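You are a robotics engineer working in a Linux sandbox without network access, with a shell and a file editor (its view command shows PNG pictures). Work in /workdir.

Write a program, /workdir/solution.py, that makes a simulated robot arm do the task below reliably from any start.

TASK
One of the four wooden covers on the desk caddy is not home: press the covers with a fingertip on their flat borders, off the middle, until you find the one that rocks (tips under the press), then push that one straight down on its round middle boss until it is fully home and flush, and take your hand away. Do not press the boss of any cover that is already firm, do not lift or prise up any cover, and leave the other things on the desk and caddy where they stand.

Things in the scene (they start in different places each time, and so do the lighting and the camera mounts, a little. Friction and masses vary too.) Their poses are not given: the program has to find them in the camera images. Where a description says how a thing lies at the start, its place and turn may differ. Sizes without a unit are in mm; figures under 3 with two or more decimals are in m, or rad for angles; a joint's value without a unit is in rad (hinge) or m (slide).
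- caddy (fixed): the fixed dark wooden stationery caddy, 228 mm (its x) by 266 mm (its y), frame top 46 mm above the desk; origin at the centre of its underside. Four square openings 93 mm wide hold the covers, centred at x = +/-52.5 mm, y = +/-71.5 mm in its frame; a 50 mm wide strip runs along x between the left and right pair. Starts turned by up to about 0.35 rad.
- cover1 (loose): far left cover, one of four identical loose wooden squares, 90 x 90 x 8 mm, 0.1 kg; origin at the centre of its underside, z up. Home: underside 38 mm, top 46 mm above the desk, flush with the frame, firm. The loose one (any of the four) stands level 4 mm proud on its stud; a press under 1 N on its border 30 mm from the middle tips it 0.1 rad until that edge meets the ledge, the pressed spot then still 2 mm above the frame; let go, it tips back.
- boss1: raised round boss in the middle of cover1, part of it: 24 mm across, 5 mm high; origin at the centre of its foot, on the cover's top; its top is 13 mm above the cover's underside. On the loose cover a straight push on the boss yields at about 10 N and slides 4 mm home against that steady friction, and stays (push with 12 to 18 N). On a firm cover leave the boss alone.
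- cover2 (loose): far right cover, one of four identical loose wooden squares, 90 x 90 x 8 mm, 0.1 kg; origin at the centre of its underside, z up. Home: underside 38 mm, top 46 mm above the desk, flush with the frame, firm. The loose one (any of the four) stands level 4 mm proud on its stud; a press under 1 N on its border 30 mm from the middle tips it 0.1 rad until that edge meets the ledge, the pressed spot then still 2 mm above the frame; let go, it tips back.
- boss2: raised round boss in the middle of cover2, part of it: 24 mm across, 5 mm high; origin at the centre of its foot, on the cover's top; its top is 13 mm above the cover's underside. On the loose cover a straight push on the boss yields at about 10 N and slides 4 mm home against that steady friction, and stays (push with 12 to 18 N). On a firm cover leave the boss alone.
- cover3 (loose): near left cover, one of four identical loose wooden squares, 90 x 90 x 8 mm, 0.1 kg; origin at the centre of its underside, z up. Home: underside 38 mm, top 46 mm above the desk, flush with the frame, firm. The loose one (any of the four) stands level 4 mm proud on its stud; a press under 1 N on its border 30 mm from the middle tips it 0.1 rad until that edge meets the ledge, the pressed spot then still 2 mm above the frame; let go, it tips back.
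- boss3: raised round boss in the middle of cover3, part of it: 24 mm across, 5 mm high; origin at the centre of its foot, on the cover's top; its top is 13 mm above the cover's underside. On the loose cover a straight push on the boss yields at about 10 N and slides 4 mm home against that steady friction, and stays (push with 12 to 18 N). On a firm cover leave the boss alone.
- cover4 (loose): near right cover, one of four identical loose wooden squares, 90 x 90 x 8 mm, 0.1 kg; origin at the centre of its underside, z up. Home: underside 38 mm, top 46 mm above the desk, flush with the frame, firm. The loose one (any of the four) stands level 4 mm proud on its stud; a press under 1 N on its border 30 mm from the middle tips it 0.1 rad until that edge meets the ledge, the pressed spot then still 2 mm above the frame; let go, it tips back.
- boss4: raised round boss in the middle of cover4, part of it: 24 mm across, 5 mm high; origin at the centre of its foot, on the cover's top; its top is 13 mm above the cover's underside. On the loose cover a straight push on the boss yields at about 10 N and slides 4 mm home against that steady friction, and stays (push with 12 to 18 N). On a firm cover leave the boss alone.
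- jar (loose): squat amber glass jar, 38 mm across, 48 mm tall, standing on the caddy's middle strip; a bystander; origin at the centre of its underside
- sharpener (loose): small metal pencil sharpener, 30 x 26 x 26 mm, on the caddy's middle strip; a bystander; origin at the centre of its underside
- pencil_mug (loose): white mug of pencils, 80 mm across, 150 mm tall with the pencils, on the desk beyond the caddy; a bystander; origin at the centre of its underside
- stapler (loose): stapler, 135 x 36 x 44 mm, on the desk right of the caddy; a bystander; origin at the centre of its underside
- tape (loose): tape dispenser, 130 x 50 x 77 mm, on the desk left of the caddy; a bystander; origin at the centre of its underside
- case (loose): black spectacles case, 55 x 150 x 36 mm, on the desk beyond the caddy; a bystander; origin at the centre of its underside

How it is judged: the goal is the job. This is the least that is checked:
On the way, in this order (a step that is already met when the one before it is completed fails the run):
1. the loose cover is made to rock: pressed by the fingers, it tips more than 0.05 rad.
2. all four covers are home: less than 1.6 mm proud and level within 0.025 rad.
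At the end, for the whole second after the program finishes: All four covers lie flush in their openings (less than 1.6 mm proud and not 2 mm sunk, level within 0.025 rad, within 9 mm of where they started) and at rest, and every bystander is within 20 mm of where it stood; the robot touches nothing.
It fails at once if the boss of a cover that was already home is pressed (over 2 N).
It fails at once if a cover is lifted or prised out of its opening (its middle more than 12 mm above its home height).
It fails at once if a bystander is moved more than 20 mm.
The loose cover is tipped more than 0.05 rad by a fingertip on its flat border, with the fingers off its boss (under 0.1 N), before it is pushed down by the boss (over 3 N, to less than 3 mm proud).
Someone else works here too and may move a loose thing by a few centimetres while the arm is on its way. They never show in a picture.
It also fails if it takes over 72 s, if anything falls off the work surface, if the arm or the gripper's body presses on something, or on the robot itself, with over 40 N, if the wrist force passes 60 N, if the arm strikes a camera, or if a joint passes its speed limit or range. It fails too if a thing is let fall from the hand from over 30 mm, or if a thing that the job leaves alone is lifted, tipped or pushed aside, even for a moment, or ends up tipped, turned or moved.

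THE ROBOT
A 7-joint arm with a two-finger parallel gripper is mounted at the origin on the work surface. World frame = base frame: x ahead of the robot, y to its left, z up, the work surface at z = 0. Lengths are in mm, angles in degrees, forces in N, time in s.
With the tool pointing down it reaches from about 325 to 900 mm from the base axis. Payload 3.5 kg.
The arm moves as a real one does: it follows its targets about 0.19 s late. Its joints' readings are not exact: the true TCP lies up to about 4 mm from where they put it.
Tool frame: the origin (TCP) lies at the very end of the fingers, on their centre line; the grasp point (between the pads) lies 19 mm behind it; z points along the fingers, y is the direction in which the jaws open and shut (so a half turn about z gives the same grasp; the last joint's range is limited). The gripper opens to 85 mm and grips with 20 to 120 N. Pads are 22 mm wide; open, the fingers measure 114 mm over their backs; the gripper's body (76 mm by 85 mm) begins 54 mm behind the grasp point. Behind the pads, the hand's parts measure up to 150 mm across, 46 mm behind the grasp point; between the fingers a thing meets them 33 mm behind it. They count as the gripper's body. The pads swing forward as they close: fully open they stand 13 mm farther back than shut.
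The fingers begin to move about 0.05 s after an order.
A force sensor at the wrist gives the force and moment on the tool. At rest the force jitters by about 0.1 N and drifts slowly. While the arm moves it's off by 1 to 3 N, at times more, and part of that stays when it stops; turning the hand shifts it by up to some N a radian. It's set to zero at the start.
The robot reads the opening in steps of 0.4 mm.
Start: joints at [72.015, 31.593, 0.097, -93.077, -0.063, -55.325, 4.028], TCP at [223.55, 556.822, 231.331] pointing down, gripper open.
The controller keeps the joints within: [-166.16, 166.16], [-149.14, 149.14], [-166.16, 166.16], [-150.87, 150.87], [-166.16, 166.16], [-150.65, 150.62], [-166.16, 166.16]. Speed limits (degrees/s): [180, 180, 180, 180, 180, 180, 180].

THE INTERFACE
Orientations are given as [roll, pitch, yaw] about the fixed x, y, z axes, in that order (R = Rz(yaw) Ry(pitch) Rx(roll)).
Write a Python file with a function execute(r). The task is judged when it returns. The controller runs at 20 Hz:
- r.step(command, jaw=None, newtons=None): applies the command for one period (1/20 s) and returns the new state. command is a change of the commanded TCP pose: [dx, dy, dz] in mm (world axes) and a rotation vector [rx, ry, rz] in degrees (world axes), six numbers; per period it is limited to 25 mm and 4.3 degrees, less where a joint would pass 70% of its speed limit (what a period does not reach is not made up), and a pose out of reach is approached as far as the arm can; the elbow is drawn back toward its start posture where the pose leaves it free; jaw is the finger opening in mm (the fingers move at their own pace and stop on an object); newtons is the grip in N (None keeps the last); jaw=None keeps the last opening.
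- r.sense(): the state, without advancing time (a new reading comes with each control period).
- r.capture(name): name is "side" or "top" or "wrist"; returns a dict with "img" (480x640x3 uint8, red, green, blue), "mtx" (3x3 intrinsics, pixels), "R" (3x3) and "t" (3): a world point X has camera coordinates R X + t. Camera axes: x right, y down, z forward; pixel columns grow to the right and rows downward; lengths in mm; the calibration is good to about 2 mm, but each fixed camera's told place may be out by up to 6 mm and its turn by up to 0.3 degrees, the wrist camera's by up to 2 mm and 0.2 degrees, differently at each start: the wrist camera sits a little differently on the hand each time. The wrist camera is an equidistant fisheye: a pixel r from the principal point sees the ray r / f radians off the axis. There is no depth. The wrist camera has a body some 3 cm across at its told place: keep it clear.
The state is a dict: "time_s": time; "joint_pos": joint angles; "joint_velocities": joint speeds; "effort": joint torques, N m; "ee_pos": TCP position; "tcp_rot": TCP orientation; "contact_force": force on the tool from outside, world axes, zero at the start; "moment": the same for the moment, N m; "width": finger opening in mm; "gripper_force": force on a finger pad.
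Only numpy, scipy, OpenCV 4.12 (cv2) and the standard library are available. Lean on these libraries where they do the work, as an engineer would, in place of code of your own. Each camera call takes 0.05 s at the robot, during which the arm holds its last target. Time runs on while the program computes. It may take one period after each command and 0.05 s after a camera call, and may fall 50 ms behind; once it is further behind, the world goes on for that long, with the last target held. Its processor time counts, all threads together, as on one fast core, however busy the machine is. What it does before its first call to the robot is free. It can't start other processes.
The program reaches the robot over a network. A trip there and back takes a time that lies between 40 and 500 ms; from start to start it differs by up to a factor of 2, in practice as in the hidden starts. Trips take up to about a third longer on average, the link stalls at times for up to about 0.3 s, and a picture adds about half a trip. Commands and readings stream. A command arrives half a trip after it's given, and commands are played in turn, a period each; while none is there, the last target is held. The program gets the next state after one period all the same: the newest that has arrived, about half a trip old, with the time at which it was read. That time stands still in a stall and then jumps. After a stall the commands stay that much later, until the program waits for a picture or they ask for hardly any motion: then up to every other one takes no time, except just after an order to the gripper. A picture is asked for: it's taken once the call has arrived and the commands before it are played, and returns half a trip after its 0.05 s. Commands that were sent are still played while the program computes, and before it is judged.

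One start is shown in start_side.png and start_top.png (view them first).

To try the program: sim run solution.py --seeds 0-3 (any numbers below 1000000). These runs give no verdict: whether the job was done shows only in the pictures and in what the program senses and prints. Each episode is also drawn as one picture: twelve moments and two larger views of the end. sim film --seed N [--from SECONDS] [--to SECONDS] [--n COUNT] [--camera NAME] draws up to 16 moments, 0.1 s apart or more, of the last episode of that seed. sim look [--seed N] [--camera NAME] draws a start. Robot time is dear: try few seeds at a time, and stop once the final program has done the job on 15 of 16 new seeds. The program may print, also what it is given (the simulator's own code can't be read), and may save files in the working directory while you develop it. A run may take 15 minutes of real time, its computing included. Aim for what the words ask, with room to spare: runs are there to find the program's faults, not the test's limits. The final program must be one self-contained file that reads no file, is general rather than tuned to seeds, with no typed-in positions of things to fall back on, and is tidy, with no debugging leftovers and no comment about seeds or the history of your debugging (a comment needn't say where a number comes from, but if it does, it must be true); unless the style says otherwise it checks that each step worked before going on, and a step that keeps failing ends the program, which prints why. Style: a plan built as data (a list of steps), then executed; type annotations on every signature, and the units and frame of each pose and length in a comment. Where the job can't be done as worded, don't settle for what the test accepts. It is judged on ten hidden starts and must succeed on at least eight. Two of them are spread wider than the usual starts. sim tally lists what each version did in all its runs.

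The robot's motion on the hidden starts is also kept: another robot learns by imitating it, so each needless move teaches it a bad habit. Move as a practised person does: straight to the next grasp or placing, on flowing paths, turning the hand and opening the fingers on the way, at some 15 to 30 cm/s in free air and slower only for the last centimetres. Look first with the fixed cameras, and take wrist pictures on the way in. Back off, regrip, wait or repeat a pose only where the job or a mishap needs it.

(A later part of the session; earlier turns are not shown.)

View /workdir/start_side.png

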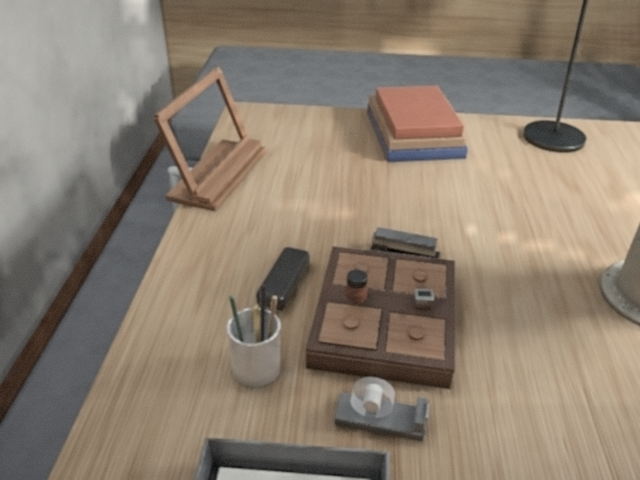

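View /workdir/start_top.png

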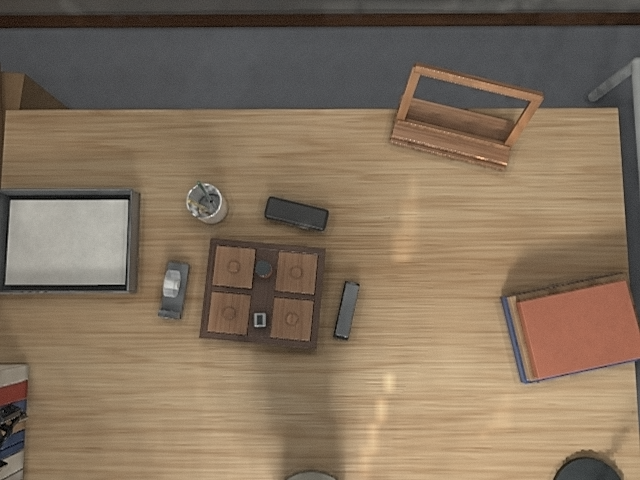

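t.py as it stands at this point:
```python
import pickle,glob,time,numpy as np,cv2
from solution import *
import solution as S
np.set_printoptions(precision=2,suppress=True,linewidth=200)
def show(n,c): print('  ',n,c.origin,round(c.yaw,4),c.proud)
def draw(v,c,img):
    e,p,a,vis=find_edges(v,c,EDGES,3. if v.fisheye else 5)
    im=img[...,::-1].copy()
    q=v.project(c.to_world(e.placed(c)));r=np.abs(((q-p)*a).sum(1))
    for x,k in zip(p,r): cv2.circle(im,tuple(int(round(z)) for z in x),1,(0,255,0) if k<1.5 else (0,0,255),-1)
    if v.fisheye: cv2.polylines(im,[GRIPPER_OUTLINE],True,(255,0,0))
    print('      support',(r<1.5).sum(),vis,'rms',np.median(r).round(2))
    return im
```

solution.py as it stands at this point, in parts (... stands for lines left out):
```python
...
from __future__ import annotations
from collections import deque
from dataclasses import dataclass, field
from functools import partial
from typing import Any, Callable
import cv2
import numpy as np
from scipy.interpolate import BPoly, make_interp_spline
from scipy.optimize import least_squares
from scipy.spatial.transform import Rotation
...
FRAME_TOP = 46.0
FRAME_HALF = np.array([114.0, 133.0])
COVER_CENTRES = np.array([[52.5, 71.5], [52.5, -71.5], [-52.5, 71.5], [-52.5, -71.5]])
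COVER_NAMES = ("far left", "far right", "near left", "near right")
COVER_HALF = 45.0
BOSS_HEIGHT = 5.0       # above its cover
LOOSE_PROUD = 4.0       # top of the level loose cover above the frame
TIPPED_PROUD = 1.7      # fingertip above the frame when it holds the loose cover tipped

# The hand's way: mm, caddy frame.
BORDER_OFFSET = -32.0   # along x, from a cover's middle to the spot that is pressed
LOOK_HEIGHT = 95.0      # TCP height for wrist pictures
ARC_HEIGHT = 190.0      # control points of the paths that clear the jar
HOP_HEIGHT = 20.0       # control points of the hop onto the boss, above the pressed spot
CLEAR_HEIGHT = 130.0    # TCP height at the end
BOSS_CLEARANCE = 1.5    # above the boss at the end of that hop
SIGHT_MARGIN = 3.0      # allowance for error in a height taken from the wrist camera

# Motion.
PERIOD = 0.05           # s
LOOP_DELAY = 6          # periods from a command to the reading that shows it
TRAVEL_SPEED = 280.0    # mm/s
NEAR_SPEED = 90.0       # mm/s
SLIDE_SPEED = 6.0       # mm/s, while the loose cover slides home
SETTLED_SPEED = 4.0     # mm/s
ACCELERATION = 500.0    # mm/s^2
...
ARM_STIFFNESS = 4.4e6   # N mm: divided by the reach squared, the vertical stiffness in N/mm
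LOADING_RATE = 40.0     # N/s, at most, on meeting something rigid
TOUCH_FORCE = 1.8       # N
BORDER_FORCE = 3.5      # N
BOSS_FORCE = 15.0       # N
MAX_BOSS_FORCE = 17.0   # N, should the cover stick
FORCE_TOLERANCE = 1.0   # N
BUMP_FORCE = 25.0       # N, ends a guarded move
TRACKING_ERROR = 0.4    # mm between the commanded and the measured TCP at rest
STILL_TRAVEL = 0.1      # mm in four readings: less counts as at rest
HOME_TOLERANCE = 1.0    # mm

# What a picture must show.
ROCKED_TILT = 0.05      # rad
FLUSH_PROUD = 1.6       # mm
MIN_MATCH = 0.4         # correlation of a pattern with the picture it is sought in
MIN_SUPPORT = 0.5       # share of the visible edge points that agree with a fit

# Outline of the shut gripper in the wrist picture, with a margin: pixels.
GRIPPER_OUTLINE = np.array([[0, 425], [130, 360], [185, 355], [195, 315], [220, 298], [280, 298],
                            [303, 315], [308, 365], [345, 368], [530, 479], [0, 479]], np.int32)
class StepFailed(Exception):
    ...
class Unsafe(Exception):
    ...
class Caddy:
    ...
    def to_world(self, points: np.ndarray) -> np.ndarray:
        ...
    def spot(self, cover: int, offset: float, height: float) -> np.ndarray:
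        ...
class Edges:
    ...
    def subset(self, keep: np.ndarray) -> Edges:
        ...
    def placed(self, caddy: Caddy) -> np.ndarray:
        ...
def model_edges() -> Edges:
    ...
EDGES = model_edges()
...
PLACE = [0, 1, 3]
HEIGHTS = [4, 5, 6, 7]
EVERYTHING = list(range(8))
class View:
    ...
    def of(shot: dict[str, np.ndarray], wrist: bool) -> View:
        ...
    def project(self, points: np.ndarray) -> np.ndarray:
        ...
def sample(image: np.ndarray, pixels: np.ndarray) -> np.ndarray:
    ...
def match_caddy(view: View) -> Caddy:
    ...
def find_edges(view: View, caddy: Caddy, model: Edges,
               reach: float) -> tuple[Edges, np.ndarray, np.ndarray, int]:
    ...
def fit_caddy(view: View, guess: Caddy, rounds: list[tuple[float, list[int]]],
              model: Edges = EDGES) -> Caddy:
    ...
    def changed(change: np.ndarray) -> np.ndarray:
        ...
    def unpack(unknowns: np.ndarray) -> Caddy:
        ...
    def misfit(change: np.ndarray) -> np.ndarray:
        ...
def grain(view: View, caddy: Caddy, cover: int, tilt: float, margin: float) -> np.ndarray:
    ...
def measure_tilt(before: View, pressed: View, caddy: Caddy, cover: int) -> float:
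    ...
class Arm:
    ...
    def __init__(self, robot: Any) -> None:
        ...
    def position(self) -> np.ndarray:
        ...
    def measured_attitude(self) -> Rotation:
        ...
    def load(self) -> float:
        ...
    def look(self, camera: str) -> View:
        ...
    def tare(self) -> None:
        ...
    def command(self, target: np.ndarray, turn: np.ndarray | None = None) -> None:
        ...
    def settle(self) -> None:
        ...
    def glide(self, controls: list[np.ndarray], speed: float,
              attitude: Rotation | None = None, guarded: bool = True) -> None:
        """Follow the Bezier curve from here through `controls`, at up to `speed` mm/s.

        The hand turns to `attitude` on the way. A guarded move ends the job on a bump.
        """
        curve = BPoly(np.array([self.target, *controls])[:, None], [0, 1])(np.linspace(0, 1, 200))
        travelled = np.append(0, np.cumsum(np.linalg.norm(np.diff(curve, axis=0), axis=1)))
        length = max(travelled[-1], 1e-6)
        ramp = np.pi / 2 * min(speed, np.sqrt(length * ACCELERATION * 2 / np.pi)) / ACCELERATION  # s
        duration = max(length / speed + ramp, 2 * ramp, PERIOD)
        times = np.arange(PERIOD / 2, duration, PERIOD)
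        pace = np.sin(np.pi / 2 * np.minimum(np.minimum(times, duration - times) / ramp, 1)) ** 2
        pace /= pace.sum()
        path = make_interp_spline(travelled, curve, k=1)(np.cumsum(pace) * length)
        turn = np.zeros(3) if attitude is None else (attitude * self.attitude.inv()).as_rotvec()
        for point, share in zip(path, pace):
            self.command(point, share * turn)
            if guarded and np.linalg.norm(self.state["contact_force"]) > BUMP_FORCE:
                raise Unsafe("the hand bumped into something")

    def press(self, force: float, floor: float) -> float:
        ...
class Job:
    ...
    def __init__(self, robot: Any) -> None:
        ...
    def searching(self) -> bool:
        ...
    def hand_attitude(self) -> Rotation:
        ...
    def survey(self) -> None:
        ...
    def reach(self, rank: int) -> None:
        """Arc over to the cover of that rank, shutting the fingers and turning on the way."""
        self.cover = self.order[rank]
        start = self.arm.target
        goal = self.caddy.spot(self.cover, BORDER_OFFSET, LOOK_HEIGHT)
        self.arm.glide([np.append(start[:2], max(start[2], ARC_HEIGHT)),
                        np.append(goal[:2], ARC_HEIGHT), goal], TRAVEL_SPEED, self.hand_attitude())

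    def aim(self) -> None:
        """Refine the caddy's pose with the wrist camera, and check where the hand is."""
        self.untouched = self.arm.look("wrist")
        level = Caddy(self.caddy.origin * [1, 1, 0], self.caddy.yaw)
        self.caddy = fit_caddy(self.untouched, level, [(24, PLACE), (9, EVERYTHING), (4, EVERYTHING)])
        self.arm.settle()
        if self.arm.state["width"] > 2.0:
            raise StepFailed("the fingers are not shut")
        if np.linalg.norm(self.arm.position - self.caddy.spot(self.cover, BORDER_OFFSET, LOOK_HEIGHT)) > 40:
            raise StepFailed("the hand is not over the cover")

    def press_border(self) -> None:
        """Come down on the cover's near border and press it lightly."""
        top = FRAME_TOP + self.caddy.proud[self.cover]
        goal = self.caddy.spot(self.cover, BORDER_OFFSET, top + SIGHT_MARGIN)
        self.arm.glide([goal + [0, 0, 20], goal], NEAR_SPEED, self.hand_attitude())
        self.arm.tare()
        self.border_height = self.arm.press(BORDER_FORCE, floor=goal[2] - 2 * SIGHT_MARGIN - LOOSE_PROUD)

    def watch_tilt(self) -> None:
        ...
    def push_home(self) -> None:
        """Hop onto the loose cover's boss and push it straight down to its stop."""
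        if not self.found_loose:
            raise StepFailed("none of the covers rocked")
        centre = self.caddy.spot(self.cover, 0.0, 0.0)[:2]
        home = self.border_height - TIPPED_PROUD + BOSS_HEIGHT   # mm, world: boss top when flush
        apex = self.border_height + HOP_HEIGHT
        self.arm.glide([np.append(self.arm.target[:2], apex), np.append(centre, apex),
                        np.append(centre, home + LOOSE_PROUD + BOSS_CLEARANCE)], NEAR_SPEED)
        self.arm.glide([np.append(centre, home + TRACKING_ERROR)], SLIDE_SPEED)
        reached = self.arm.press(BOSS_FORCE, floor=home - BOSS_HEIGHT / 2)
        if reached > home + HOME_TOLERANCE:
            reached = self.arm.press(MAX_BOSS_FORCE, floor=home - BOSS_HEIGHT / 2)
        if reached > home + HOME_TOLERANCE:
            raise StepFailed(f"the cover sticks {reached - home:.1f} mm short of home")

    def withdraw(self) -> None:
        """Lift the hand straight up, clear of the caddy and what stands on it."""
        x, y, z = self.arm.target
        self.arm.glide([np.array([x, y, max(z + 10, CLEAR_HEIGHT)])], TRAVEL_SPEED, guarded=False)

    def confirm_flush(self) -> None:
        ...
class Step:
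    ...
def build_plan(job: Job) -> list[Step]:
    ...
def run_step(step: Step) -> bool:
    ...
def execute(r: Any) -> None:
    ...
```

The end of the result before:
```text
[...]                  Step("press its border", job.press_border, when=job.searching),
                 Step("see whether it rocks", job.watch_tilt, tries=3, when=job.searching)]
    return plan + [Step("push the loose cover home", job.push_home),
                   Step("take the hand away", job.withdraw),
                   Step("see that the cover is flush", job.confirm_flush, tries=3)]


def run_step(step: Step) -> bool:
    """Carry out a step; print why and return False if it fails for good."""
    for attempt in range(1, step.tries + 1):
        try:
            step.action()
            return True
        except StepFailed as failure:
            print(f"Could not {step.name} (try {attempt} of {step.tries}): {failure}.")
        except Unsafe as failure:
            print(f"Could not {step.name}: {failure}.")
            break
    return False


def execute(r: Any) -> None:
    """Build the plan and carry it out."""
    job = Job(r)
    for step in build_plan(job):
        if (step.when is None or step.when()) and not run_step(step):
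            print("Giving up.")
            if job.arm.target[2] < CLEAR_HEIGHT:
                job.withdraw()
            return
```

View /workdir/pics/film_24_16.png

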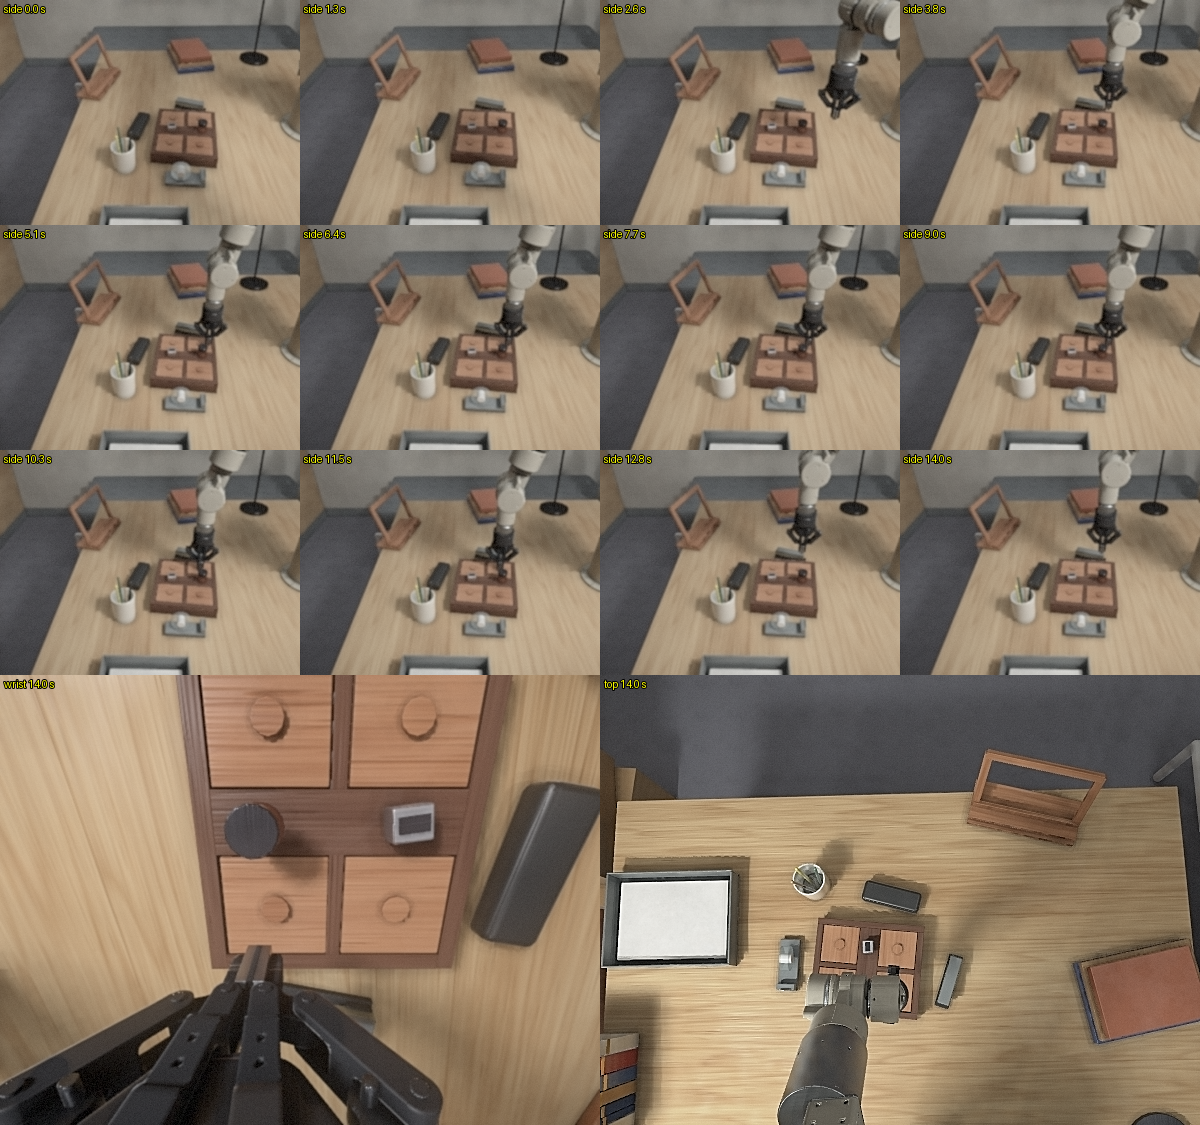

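```bash
cd /workdir; cat > t4.py <<'E'
from t import *
import sys
ims=[]
for f in sorted(glob.glob('old/run*')+glob.glob('d/run*')):
    log,pics=pickle.load(open(f,'rb'))
    v=View.of(pics[0][2],False);c=fit_caddy(v,match_caddy(v),[(9,PLACE),(5,PLACE)])
    for i,p in enumerate(pics):
        if p[1].startswith('see whe'):
            a=View.of(pics[i-1][2],True);b=View.of(p[2],True)
            g=fit_caddy(a,c,[(24, PLACE), (9, EVERYTHING), (4, EVERYTHING)])
            cam=-b.rotation.T@b.translation
            from scipy.spatial.transform import Rotation as R
            Rz=R.from_euler('z',-g.yaw).as_matrix();l=Rz@(cam-g.origin);cov=np.linalg.norm(COVER_CENTRES-(l[:2]-[-9,85]),axis=1).argmin()
            T=np.arange(-.05,.15,.005);lv=grain(a,g,cov,0,0);sc=np.array([cv2.matchTemplate(grain(b,g,cov,t,2.),lv,cv2.TM_CCOEFF_NORMED).max() for t in T])
            P=np.array([Rz@(s['ee_pos']-g.origin)-[*COVER_CENTRES[cov],0] for n,_,s in log if n.startswith('push')]);z0=P[0,2]
            over=(P[:,0]>-12-15)&(P[:,0]<-4)
            k=np.argmax((P[:,0]>-6)&(P[:,2]<z0+7.3))
            print(f[-9:],cov,'tilt %.3f best %.2f at0 %.2f'%(T[sc.argmax()],sc.max(),sc[10]),'border',P[0,:2],'hop clear %.1f'%((P[over,2]-z0).min()-7.3),'land',P[k,:2],'end',P[-1,:2])
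            ims.append(p[2]['img'][200:440,120:440,::-1])
ims+= [ims[0]*0]*(-len(ims)%5)
cv2.imwrite('v.png',np.vstack([np.hstack(ims[i:i+5]) for i in range(0,len(ims),5)]))
E
python3 t4.py
```

View /workdir/v.png

```text
63966.pkl 2 tilt 0.090 best 0.91 at0 0.37 border [-32.39  -0.63] hop clear 2.0 land [-0.98 -0.94] end [-0.58 -0.82]
64210.pkl 1 tilt 0.110 best 0.70 at0 0.14 border [-32.04  -0.46] hop clear 2.3 land [-0.63 -0.45] end [ 0.75 -0.56]
62993.pkl 2 tilt 0.095 best 0.74 at0 0.26 border [-32.05  -0.87] hop clear 1.7 land [-0.45 -0.93] end [-0.11 -1.01]
65183.pkl 3 tilt 0.095 best 0.88 at0 0.26 border [-32.32  -0.61] hop clear 3.3 land [-1.04 -0.88] end [-0.46 -0.92]
64113.pkl 0 tilt 0.095 best 0.69 at0 0.29 border [-32.17  -0.07] hop clear 3.5 land [-0.52  0.16] end [-0.28  0.11]
64787.pkl 1 tilt 0.095 best 0.89 at0 0.29 border [-32.    -0.57] hop clear 2.6 land [-0.55 -0.46] end [ 0.38 -0.59]
64549.pkl 3 tilt -0.005 best 0.76 at0 0.76 border [-30.91 142.14] hop clear 1.5 land [  0.64 142.14] end [  1.2  142.18]
64549.pkl 2 tilt 0.085 best 0.88 at0 0.19 border [-32.23  -0.01] hop clear 4.2 land [-0.68 -0.  ] end [-0.12  0.03]
62184.pkl 2 tilt 0.095 best 0.76 at0 0.30 border [-32.24  -0.51] hop clear 4.4 land [-1.09 -0.8 ] end [-0.3  -0.79]
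64310.pkl 3 tilt 0.105 best 0.94 at0 0.16 border [-32.05  -0.52] hop clear 2.2 land [-0.98 -0.74] end [-0.46 -0.76]
63966.pkl 2 tilt 0.085 best 0.93 at0 0.40 border [-32.44  -0.63] hop clear 2.4 land [-0.94 -0.93] end [-0.55 -0.84]
64210.pkl 1 tilt 0.110 best 0.70 at0 0.14 border [-32.06  -0.46] hop clear 2.4 land [-0.48 -0.48] end [ 0.76 -0.54]
62211.pkl 2 tilt 0.125 best 0.62 at0 0.33 border [-32.27  -0.25] hop clear 3.5 land [-0.79 -0.09] end [-0.62 -0.1 ]
63024.pkl 0 tilt 0.100 best 0.92 at0 0.20 border [-32.2   -0.63] hop clear 3.5 land [-0.57 -0.7 ] end [ 0.07 -0.49]
```

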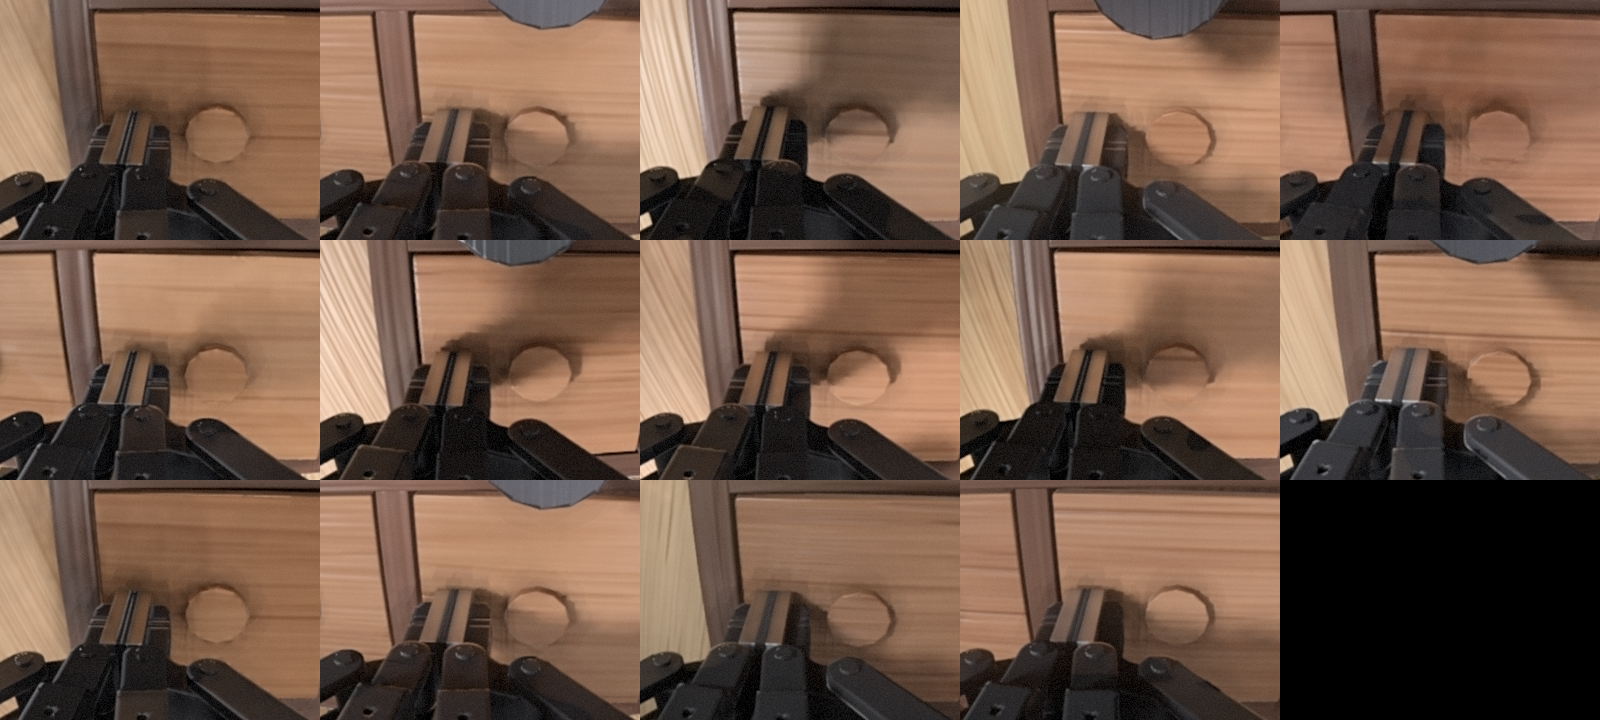

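```bash
cd /workdir; sed -i 's/^BORDER_OFFSET = -32.0/BORDER_OFFSET = -33.0/; s/^HOP_HEIGHT = 20.0/HOP_HEIGHT = 24.0/; s/^TIPPED_PROUD = 1.7/TIPPED_PROUD = 1.6/; s/^LOOK_HEIGHT = 95.0      # TCP height for wrist pictures/LOOK_HEIGHT = 95.0      # TCP height for the wrist picture on the way in/' solution.py; sim run solution.py --seeds 100-107
```

```text
seed 100: ran (11.88 s, 0.05 s of it while the program computed)
  peaks (forces smoothed over 0.04 s; joint_speed as a share of its limit): {'wrist_N': 15.49, 'joint_speed': 0.18}
  printed:
    The near left cover rocks (tilt 0.085 rad).
    The near left cover is home, 4.0 mm lower than at the start.
seed 101: ran (13.04 s)
  peaks (forces smoothed over 0.04 s; joint_speed as a share of its limit): {'wrist_N': 15.08, 'joint_speed': 0.26}
  printed:
    The near left cover rocks (tilt 0.095 rad).
    The near left cover is home, 4.1 mm lower than at the start.
seed 102: ran (11.98 s)
  peaks (forces smoothed over 0.04 s; joint_speed as a share of its limit): {'wrist_N': 14.93, 'joint_speed': 0.24}
  printed:
    The near right cover rocks (tilt 0.095 rad).
    The near right cover is home, 3.8 mm lower than at the start.
seed 103: ran (13.64 s)
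  peaks (forces smoothed over 0.04 s; joint_speed as a share of its limit): {'wrist_N': 14.74, 'joint_speed': 0.3}
  printed:
    The near right cover rocks (tilt 0.105 rad).
    The near right cover is home, 4.7 mm lower than at the start.
seed 104: ran (12.37 s)
  peaks (forces smoothed over 0.04 s; joint_speed as a share of its limit): {'wrist_N': 15.54, 'joint_speed': 0.18}
  printed:
    The far left cover rocks (tilt 0.105 rad).
    The far left cover is home, 3.7 mm lower than at the start.
seed 105: ran (12.37 s)
  peaks (forces smoothed over 0.04 s; joint_speed as a share of its limit): {'wrist_N': 15.07, 'joint_speed': 0.22}
  printed:
    The far left cover rocks (tilt 0.110 rad).
    The far left cover is home, 3.5 mm lower than at the start.
seed 106: ran (13.03 s)
  peaks (forces smoothed over 0.04 s; joint_speed as a share of its limit): {'wrist_N': 14.62, 'joint_speed': 0.28}
  printed:
    The near right cover rocks (tilt 0.100 rad).
    The near right cover is home, 3.9 mm lower than at the start.
seed 107: ran (13.01 s)
  peaks (forces smoothed over 0.04 s; joint_speed as a share of its limit): {'wrist_N': 15.52, 'joint_speed': 0.31}
  printed:
    The near left cover rocks (tilt 0.065 rad).
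    The near left cover is home, 4.2 mm lower than at the start.
seed 100 drawn, picture: /workdir/pics/film_32_100.png
seed 101 drawn, picture: /workdir/pics/film_32_101.png
seed 102 drawn, picture: /workdir/pics/film_32_102.png
seed 103 drawn, picture: /workdir/pics/film_32_103.png
seed 104 drawn, picture: /workdir/pics/film_32_104.png
seed 105 drawn, picture: /workdir/pics/film_32_105.png
seed 106 drawn, picture: /workdir/pics/film_32_106.png
seed 107 drawn, picture: /workdir/pics/film_32_107.png
8 run
```

```bash
cd /workdir; mkdir old2; mv old/* d/run* old2; cat solution.py harness.txt > dev.py; sim run dev.py --seeds 107; cat >> t4.py <<'E'
print(sc);show('g',g)
im=np.vstack([grain(a,g,cov,0,2.)]+[grain(b,g,cov,t,2.) for t in(0,.065,.095)]);im=cv2.resize((im*120+128).astype('u1'),None,fx=2,fy=2)[:480];im=cv2.copyMakeBorder(im,0,480-im.shape[0],0,0,0)
cv2.imwrite('v.png',np.hstack([draw(a,g,pics[2][2]['img']),pics[3][2]['img'][...,::-1],np.dstack([im]*3)]))
E
python3 t4.py
```

View /workdir/v.png

```text
seed 107: ran (13.01 s)
  peaks (forces smoothed over 0.04 s; joint_speed as a share of its limit): {'wrist_N': 15.52, 'joint_speed': 0.31}
  printed:
    0.26 survey the c maxfz 0.0 [510.43 -77.93   0.  ] 0.162 [0. 0. 0. 0.] [2, 0, 1, 3]
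    4.16 aim at its b maxfz 0.5 [507.69 -78.02  -1.21] 0.170 [-1.01  0.18  2.93  0.  ] [2, 0, 1, 3]
    6.87 press its bo maxfz 5.4 touch-vis 1.20 free -0.08
    The near left cover rocks (tilt 0.065 rad).
    10.51 push the loo maxfz 14.9 boss-border 3.24 end 14.8
    The near left cover is home, 4.2 mm lower than at the start.
seed 107 drawn, picture: /workdir/pics/film_33_107.png
1 run
62778.pkl 2 tilt 0.065 best 0.81 at0 0.47 border [-32.51   0.15] hop clear 5.5 land [0.45 0.19] end [0.46 0.25]
[0.24 0.26 0.27 0.28 0.31 0.33 0.36 0.39 0.41 0.44 0.47 0.5  0.54 0.57 0.61 0.64 0.68 0.71 0.74 0.76 0.78 0.79 0.8  0.81 0.81 0.8  0.79 0.77 0.77 0.75 0.74 0.71 0.69 0.66 0.62 0.59 0.55 0.5  0.46
 0.42]
   g [507.68 -78.04  -1.26] 0.1696 [-0.97  0.25  3.02  0.  ]
      support 145 163 rms 0.24
```

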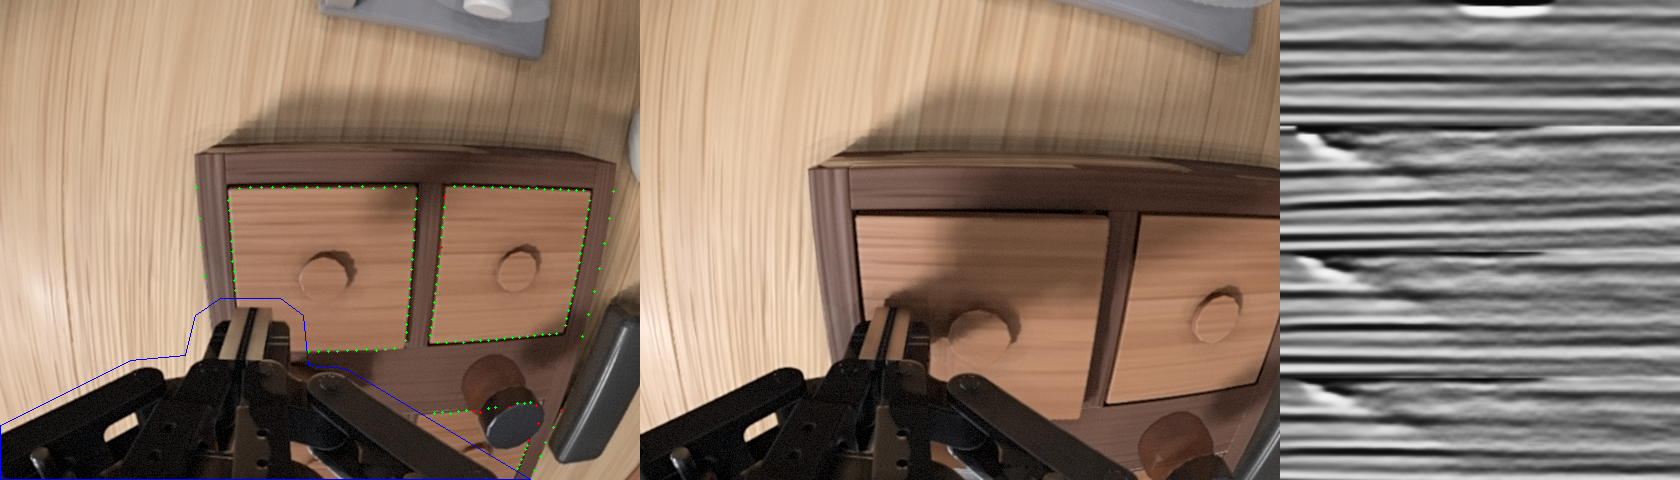

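```bash
cd /workdir; python3 - <<'E'
s=open('solution.py').read()
def rep(a,b):
    global s
    assert s.count(a)==1,a
    s=s.replace(a,b)
rep("ROCKED_TILT = 0.05      # rad","ROCKED_TILT = 0.04      # rad, between a firm cover's 0 and the loose one's 0.1")
rep("ARC_HEIGHT = 190.0 ","LOOK_TOLERANCE = 40.0   # how far from its place the hand may be for that picture\nARC_HEIGHT = 190.0 ")
rep("CLEAR_HEIGHT = 130.0    # TCP height at the end\nBOSS_CLEARANCE = 1.5    # above the boss at the end of that hop\n","BOSS_CLEARANCE = 1.5    # above the boss at the end of that hop\nLANDING_HEIGHT = 20.0   # control point above the border, so that the fingers land vertically\nCLEAR_HEIGHT = 130.0    # TCP height at the end\n")
rep("HOME_TOLERANCE = 1.0    # mm\n","HOME_TOLERANCE = 1.0    # mm\nSHUT_WIDTH = 2.0        # mm: a smaller opening counts as shut\n")
rep('["width"] > 2.0','["width"] > SHUT_WIDTH')
rep('''        if np.linalg.norm(self.arm.position - self.caddy.spot(self.cover, BORDER_OFFSET, LOOK_HEIGHT)) > 40:
''','''        intended = self.caddy.spot(self.cover, BORDER_OFFSET, LOOK_HEIGHT)   # mm, world
        if np.linalg.norm(self.arm.position - intended) > LOOK_TOLERANCE:
''')
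rep("goal + [0, 0, 20]","goal + [0, 0, LANDING_HEIGHT]")
rep('''        start = self.arm.target
        goal = self.caddy.spot(self.cover, BORDER_OFFSET, LOOK_HEIGHT)
''','''        start = self.arm.target                                          # mm, world
        goal = self.caddy.spot(self.cover, BORDER_OFFSET, LOOK_HEIGHT)   # mm, world
''')
rep('''        top = FRAME_TOP + self.caddy.proud[self.cover]
        goal = self.caddy.spot(self.cover, BORDER_OFFSET, top + SIGHT_MARGIN)
''','''        top = FRAME_TOP + self.caddy.proud[self.cover]                          # mm, caddy z
        goal = self.caddy.spot(self.cover, BORDER_OFFSET, top + SIGHT_MARGIN)   # mm, world
''')
rep("0.0, 0.0)[:2]\n","0.0, 0.0)[:2]       # mm, world x and y\n")
rep("+ HOP_HEIGHT\n","+ HOP_HEIGHT                   # mm, world z\n")
rep("# mm, world: boss top when flush","# mm, world z: boss top when flush")
rep("x, y, z = self.arm.target\n","x, y, z = self.arm.target   # mm, world\n")
rep("np.array([x, y, max(z + 10, CLEAR_HEIGHT)])","np.array([x, y, max(z, CLEAR_HEIGHT)])")
rep("np.linspace(0, 1, 200))","np.linspace(0, 1, 200))")
open('solution.py','w').write(s)
E
sim run solution.py --seeds 200-207 | grep -v drawn
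```

```text
seed 200: ran (10.92 s)
  peaks (forces smoothed over 0.04 s; joint_speed as a share of its limit): {'wrist_N': 15.34, 'joint_speed': 0.23}
  printed:
    The near left cover rocks (tilt 0.105 rad).
    The near left cover is home, 3.7 mm lower than at the start.
seed 201: ran (12.57 s)
  peaks (forces smoothed over 0.04 s; joint_speed as a share of its limit): {'wrist_N': 15.33, 'joint_speed': 0.24}
  printed:
    The far right cover rocks (tilt 0.135 rad).
    The far right cover is home, 4.7 mm lower than at the start.
seed 202: ran (12.87 s)
  peaks (forces smoothed over 0.04 s; joint_speed as a share of its limit): {'wrist_N': 14.79, 'joint_speed': 0.27}
  printed:
    The near right cover rocks (tilt 0.105 rad).
    The near right cover is home, 5.3 mm lower than at the start.
seed 203: ran (11.08 s)
  peaks (forces smoothed over 0.04 s; joint_speed as a share of its limit): {'wrist_N': 15.9, 'joint_speed': 0.2}
  printed:
    The far left cover rocks (tilt 0.120 rad).
    The far left cover is home, 3.8 mm lower than at the start.
seed 204: ran (12.37 s)
  peaks (forces smoothed over 0.04 s; joint_speed as a share of its limit): {'wrist_N': 15.07, 'joint_speed': 0.21}
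  printed:
    The near left cover rocks (tilt 0.100 rad).
    The near left cover is home, 3.0 mm lower than at the start.
seed 205: ran (13.17 s)
  peaks (forces smoothed over 0.04 s; joint_speed as a share of its limit): {'wrist_N': 15.92, 'joint_speed': 0.21}
  printed:
    The far right cover rocks (tilt 0.115 rad).
    The far right cover is home, 3.5 mm lower than at the start.
seed 206: ran (12.18 s)
  peaks (forces smoothed over 0.04 s; joint_speed as a share of its limit): {'wrist_N': 15.43, 'joint_speed': 0.26}
  printed:
    The near right cover rocks (tilt 0.065 rad).
    The near right cover is home, 3.9 mm lower than at the start.
seed 207: ran (13.04 s)
  peaks (forces smoothed over 0.04 s; joint_speed as a share of its limit): {'wrist_N': 15.03, 'joint_speed': 0.26}
  printed:
    The near left cover rocks (tilt 0.105 rad).
    The near left cover is home, 4.0 mm lower than at the start.
8 run
```

```bash
cd /workdir; sim run solution.py --seeds 208-215; sim tally solution.py
```

```text
seed 208: ran (13.82 s)
  peaks (forces smoothed over 0.04 s; joint_speed as a share of its limit): {'wrist_N': 15.35, 'joint_speed': 0.26}
  printed:
    The near right cover rocks (tilt 0.115 rad).
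    The near right cover is home, 4.5 mm lower than at the start.
seed 209: ran (12.55 s)
  peaks (forces smoothed over 0.04 s; joint_speed as a share of its limit): {'wrist_N': 15.46, 'joint_speed': 0.18}
  printed:
    The far left cover rocks (tilt 0.110 rad).
    The far left cover is home, 3.6 mm lower than at the start.
seed 210: ran (12.61 s)
  peaks (forces smoothed over 0.04 s; joint_speed as a share of its limit): {'wrist_N': 15.18, 'joint_speed': 0.27}
  printed:
    The near left cover rocks (tilt 0.105 rad).
    The near left cover is home, 3.8 mm lower than at the start.
seed 211: ran (13.6 s)
  peaks (forces smoothed over 0.04 s; joint_speed as a share of its limit): {'wrist_N': 15.06, 'joint_speed': 0.24}
  printed:
    The far right cover rocks (tilt 0.095 rad).
    The far right cover is home, 4.0 mm lower than at the start.
seed 212: ran (13.99 s)
  peaks (forces smoothed over 0.04 s; joint_speed as a share of its limit): {'wrist_N': 14.49, 'joint_speed': 0.27}
  printed:
    The near right cover rocks (tilt 0.105 rad).
    The near right cover is home, 4.3 mm lower than at the start.
seed 213: ran (12.83 s)
  peaks (forces smoothed over 0.04 s; joint_speed as a share of its limit): {'wrist_N': 15.9, 'joint_speed': 0.22}
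  printed:
    The far right cover rocks (tilt 0.105 rad).
    The far right cover is home, 3.6 mm lower than at the start.
seed 214: ran (12.84 s, 0.05 s of it while the program computed)
  peaks (forces smoothed over 0.04 s; joint_speed as a share of its limit): {'wrist_N': 14.62, 'joint_speed': 0.32}
  printed:
    The near right cover rocks (tilt 0.085 rad).
    The near right cover is home, 4.2 mm lower than at the start.
seed 215: ran (12.46 s)
  peaks (forces smoothed over 0.04 s; joint_speed as a share of its limit): {'wrist_N': 15.29, 'joint_speed': 0.3}
  printed:
    The near left cover rocks (tilt 0.110 rad).
    The near left cover is home, 4.5 mm lower than at the start.
seed 208 drawn, picture: /workdir/pics/film_49_208.png
seed 209 drawn, picture: /workdir/pics/film_49_209.png
seed 210 drawn, picture: /workdir/pics/film_49_210.png
seed 211 drawn, picture: /workdir/pics/film_49_211.png
seed 212 drawn, picture: /workdir/pics/film_49_212.png
seed 213 drawn, picture: /workdir/pics/film_49_213.png
seed 214 drawn, picture: /workdir/pics/film_49_214.png
seed 215 drawn, picture: /workdir/pics/film_49_215.png
8 run
version 1, probe.py: 6 runs, on seeds 0-5; peak wrist force 0 N, highest fall 0 mm, largest shift of a thing to be left alone 0 mm
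version 2, probe.py: 2 runs, on seeds 0-1; peak wrist force 18 N, highest fall 0 mm, largest shift of a thing to be left alone 1 mm
version 3, dev.py: 3 runs, on seeds 2-4; peak wrist force 16 N, highest fall 0 mm, largest shift of a thing to be left alone 4 mm
version 4, dev.py: 3 runs, on seeds 0-2; peak wrist force 17 N, highest fall 0 mm, largest shift of a thing to be left alone 4 mm
version 5, dev.py: 6 runs, on seeds 10-15; peak wrist force 26 N, highest fall 0 mm, largest shift of a thing to be left alone 4 mm
version 6, dev.py: 4 runs, on seeds 11,13,16-17; peak wrist force 16 N, highest fall 0 mm, largest shift of a thing to be left alone 4 mm
version 7, solution.py: 8 runs, on seeds 100-107; peak wrist force 16 N, highest fall 0 mm, largest shift of a thing to be left alone 4 mm
version 8, dev.py: 1 runs, on seeds 107; peak wrist force 16 N, highest fall 0 mm, largest shift of a thing to be left alone 4 mm
version 9, solution.py as it stands: 16 runs, on seeds 200-215; peak wrist force 16 N, highest fall 0 mm, largest shift of a thing to be left alone 4 mm
```

```bash
cd /workdir; cat > t5.py <<'E'
from t import *
ims=[]
for f in sorted(glob.glob('old2/run*')+glob.glob('d/run*')):
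    log,pics=pickle.load(open(f,'rb'))
    if pics[-1][0]!='side':continue
    v=View.of(pics[0][2],False);c=match_caddy(v);u=View.of(pics[1][2],False).project(c.origin+[0,0,46]).astype(int)
    a,b=(p[2]['img'][...,1] for p in(pics[1],pics[-1]));b=cv2.convertScaleAbs(b,alpha=np.median(a)/np.median(b))
    im=np.pad(np.dstack([b,b,a]),((99,99),(99,99),(0,0)))[u[1]+9:u[1]+219,u[0]-61:u[0]+199];ims.append(cv2.resize(im,None,fx=1.8,fy=1.8))
ims+=[ims[0]*0]*(-len(ims)%4)
cv2.imwrite('v.png',np.vstack([np.hstack(ims[i:i+4]) for i in range(0,len(ims),4)]))
E
python3 t5.py
```

View /workdir/v.png

View /workdir/pics/film_49_209.png

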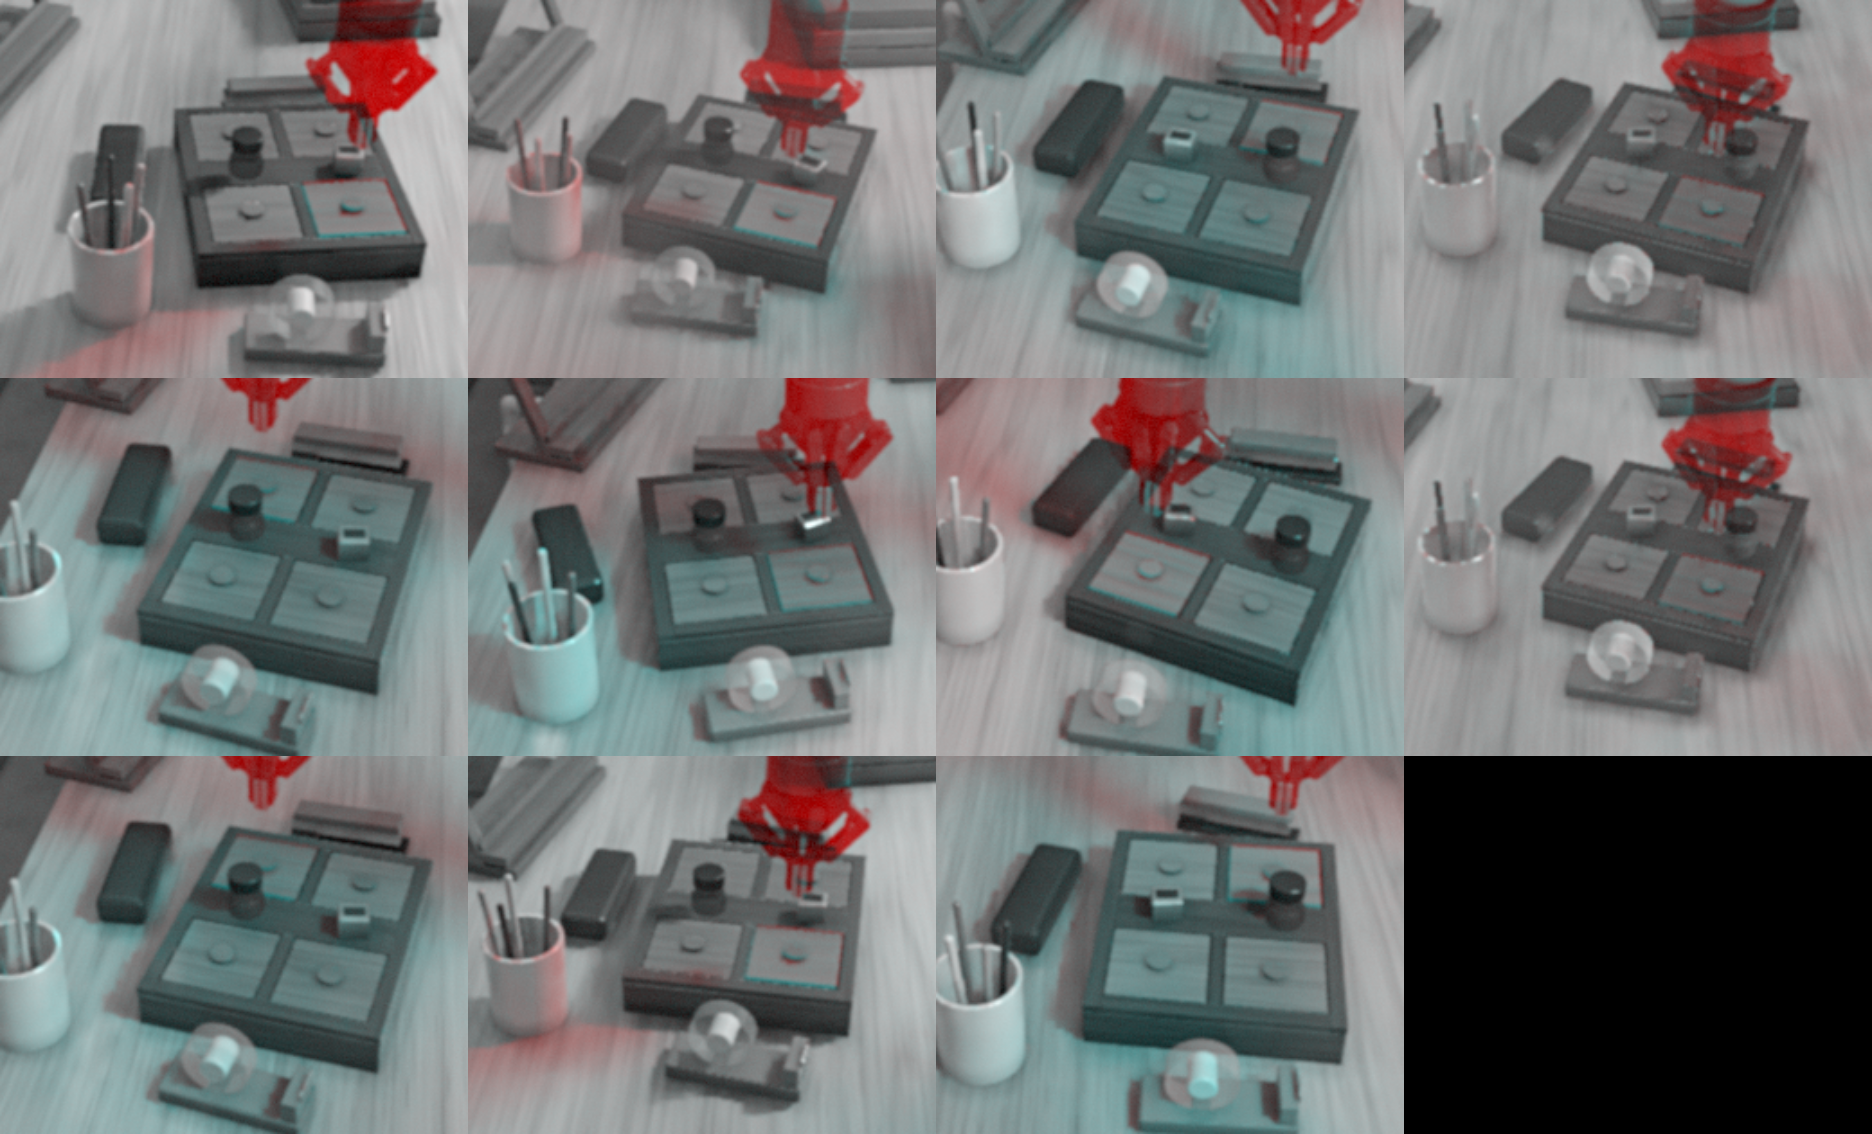

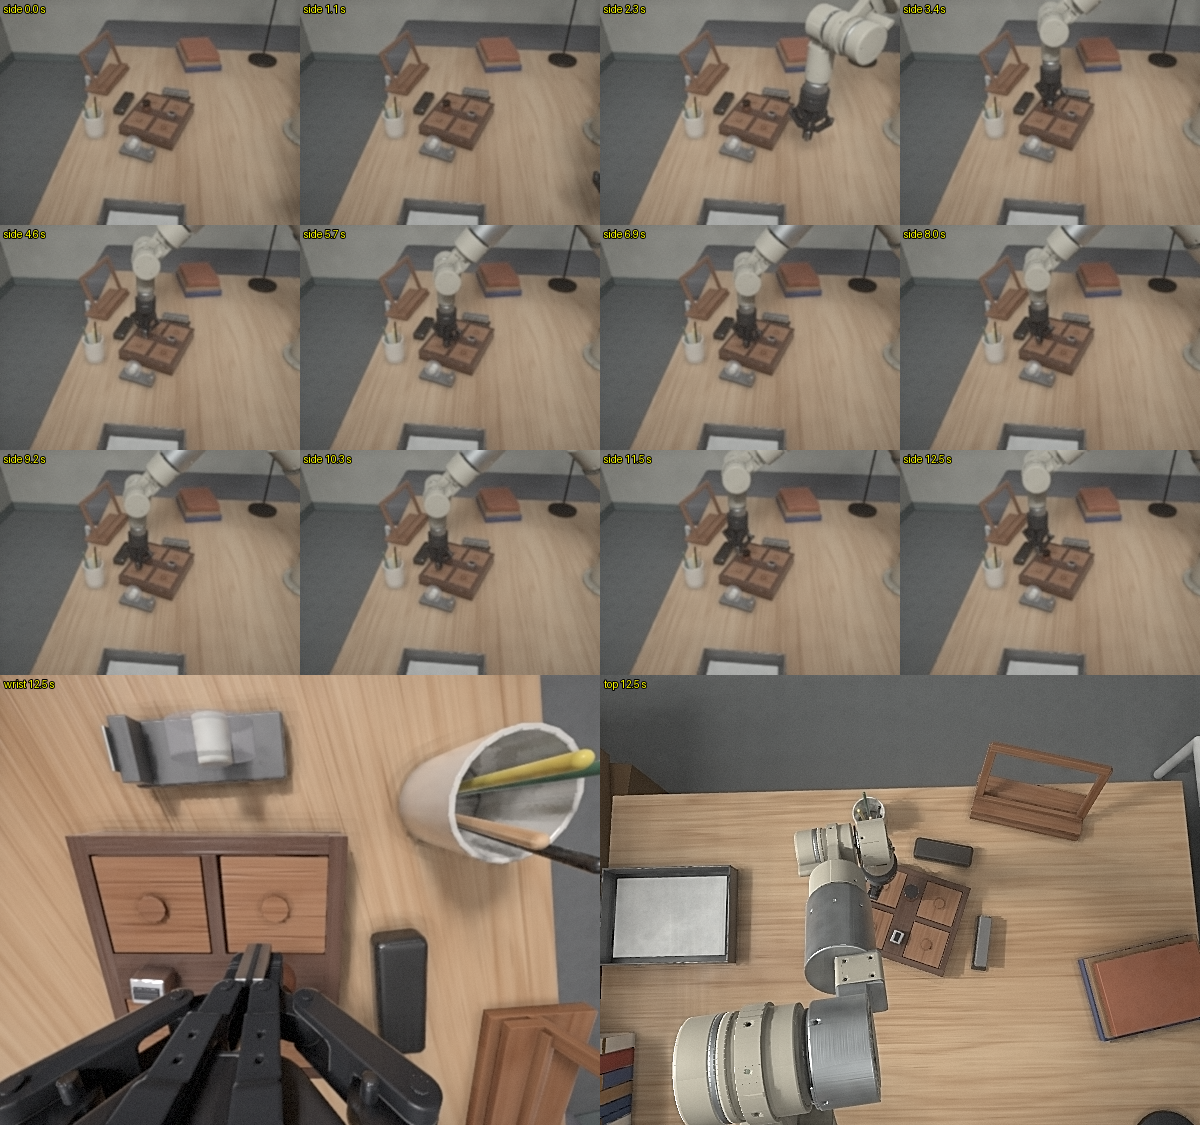

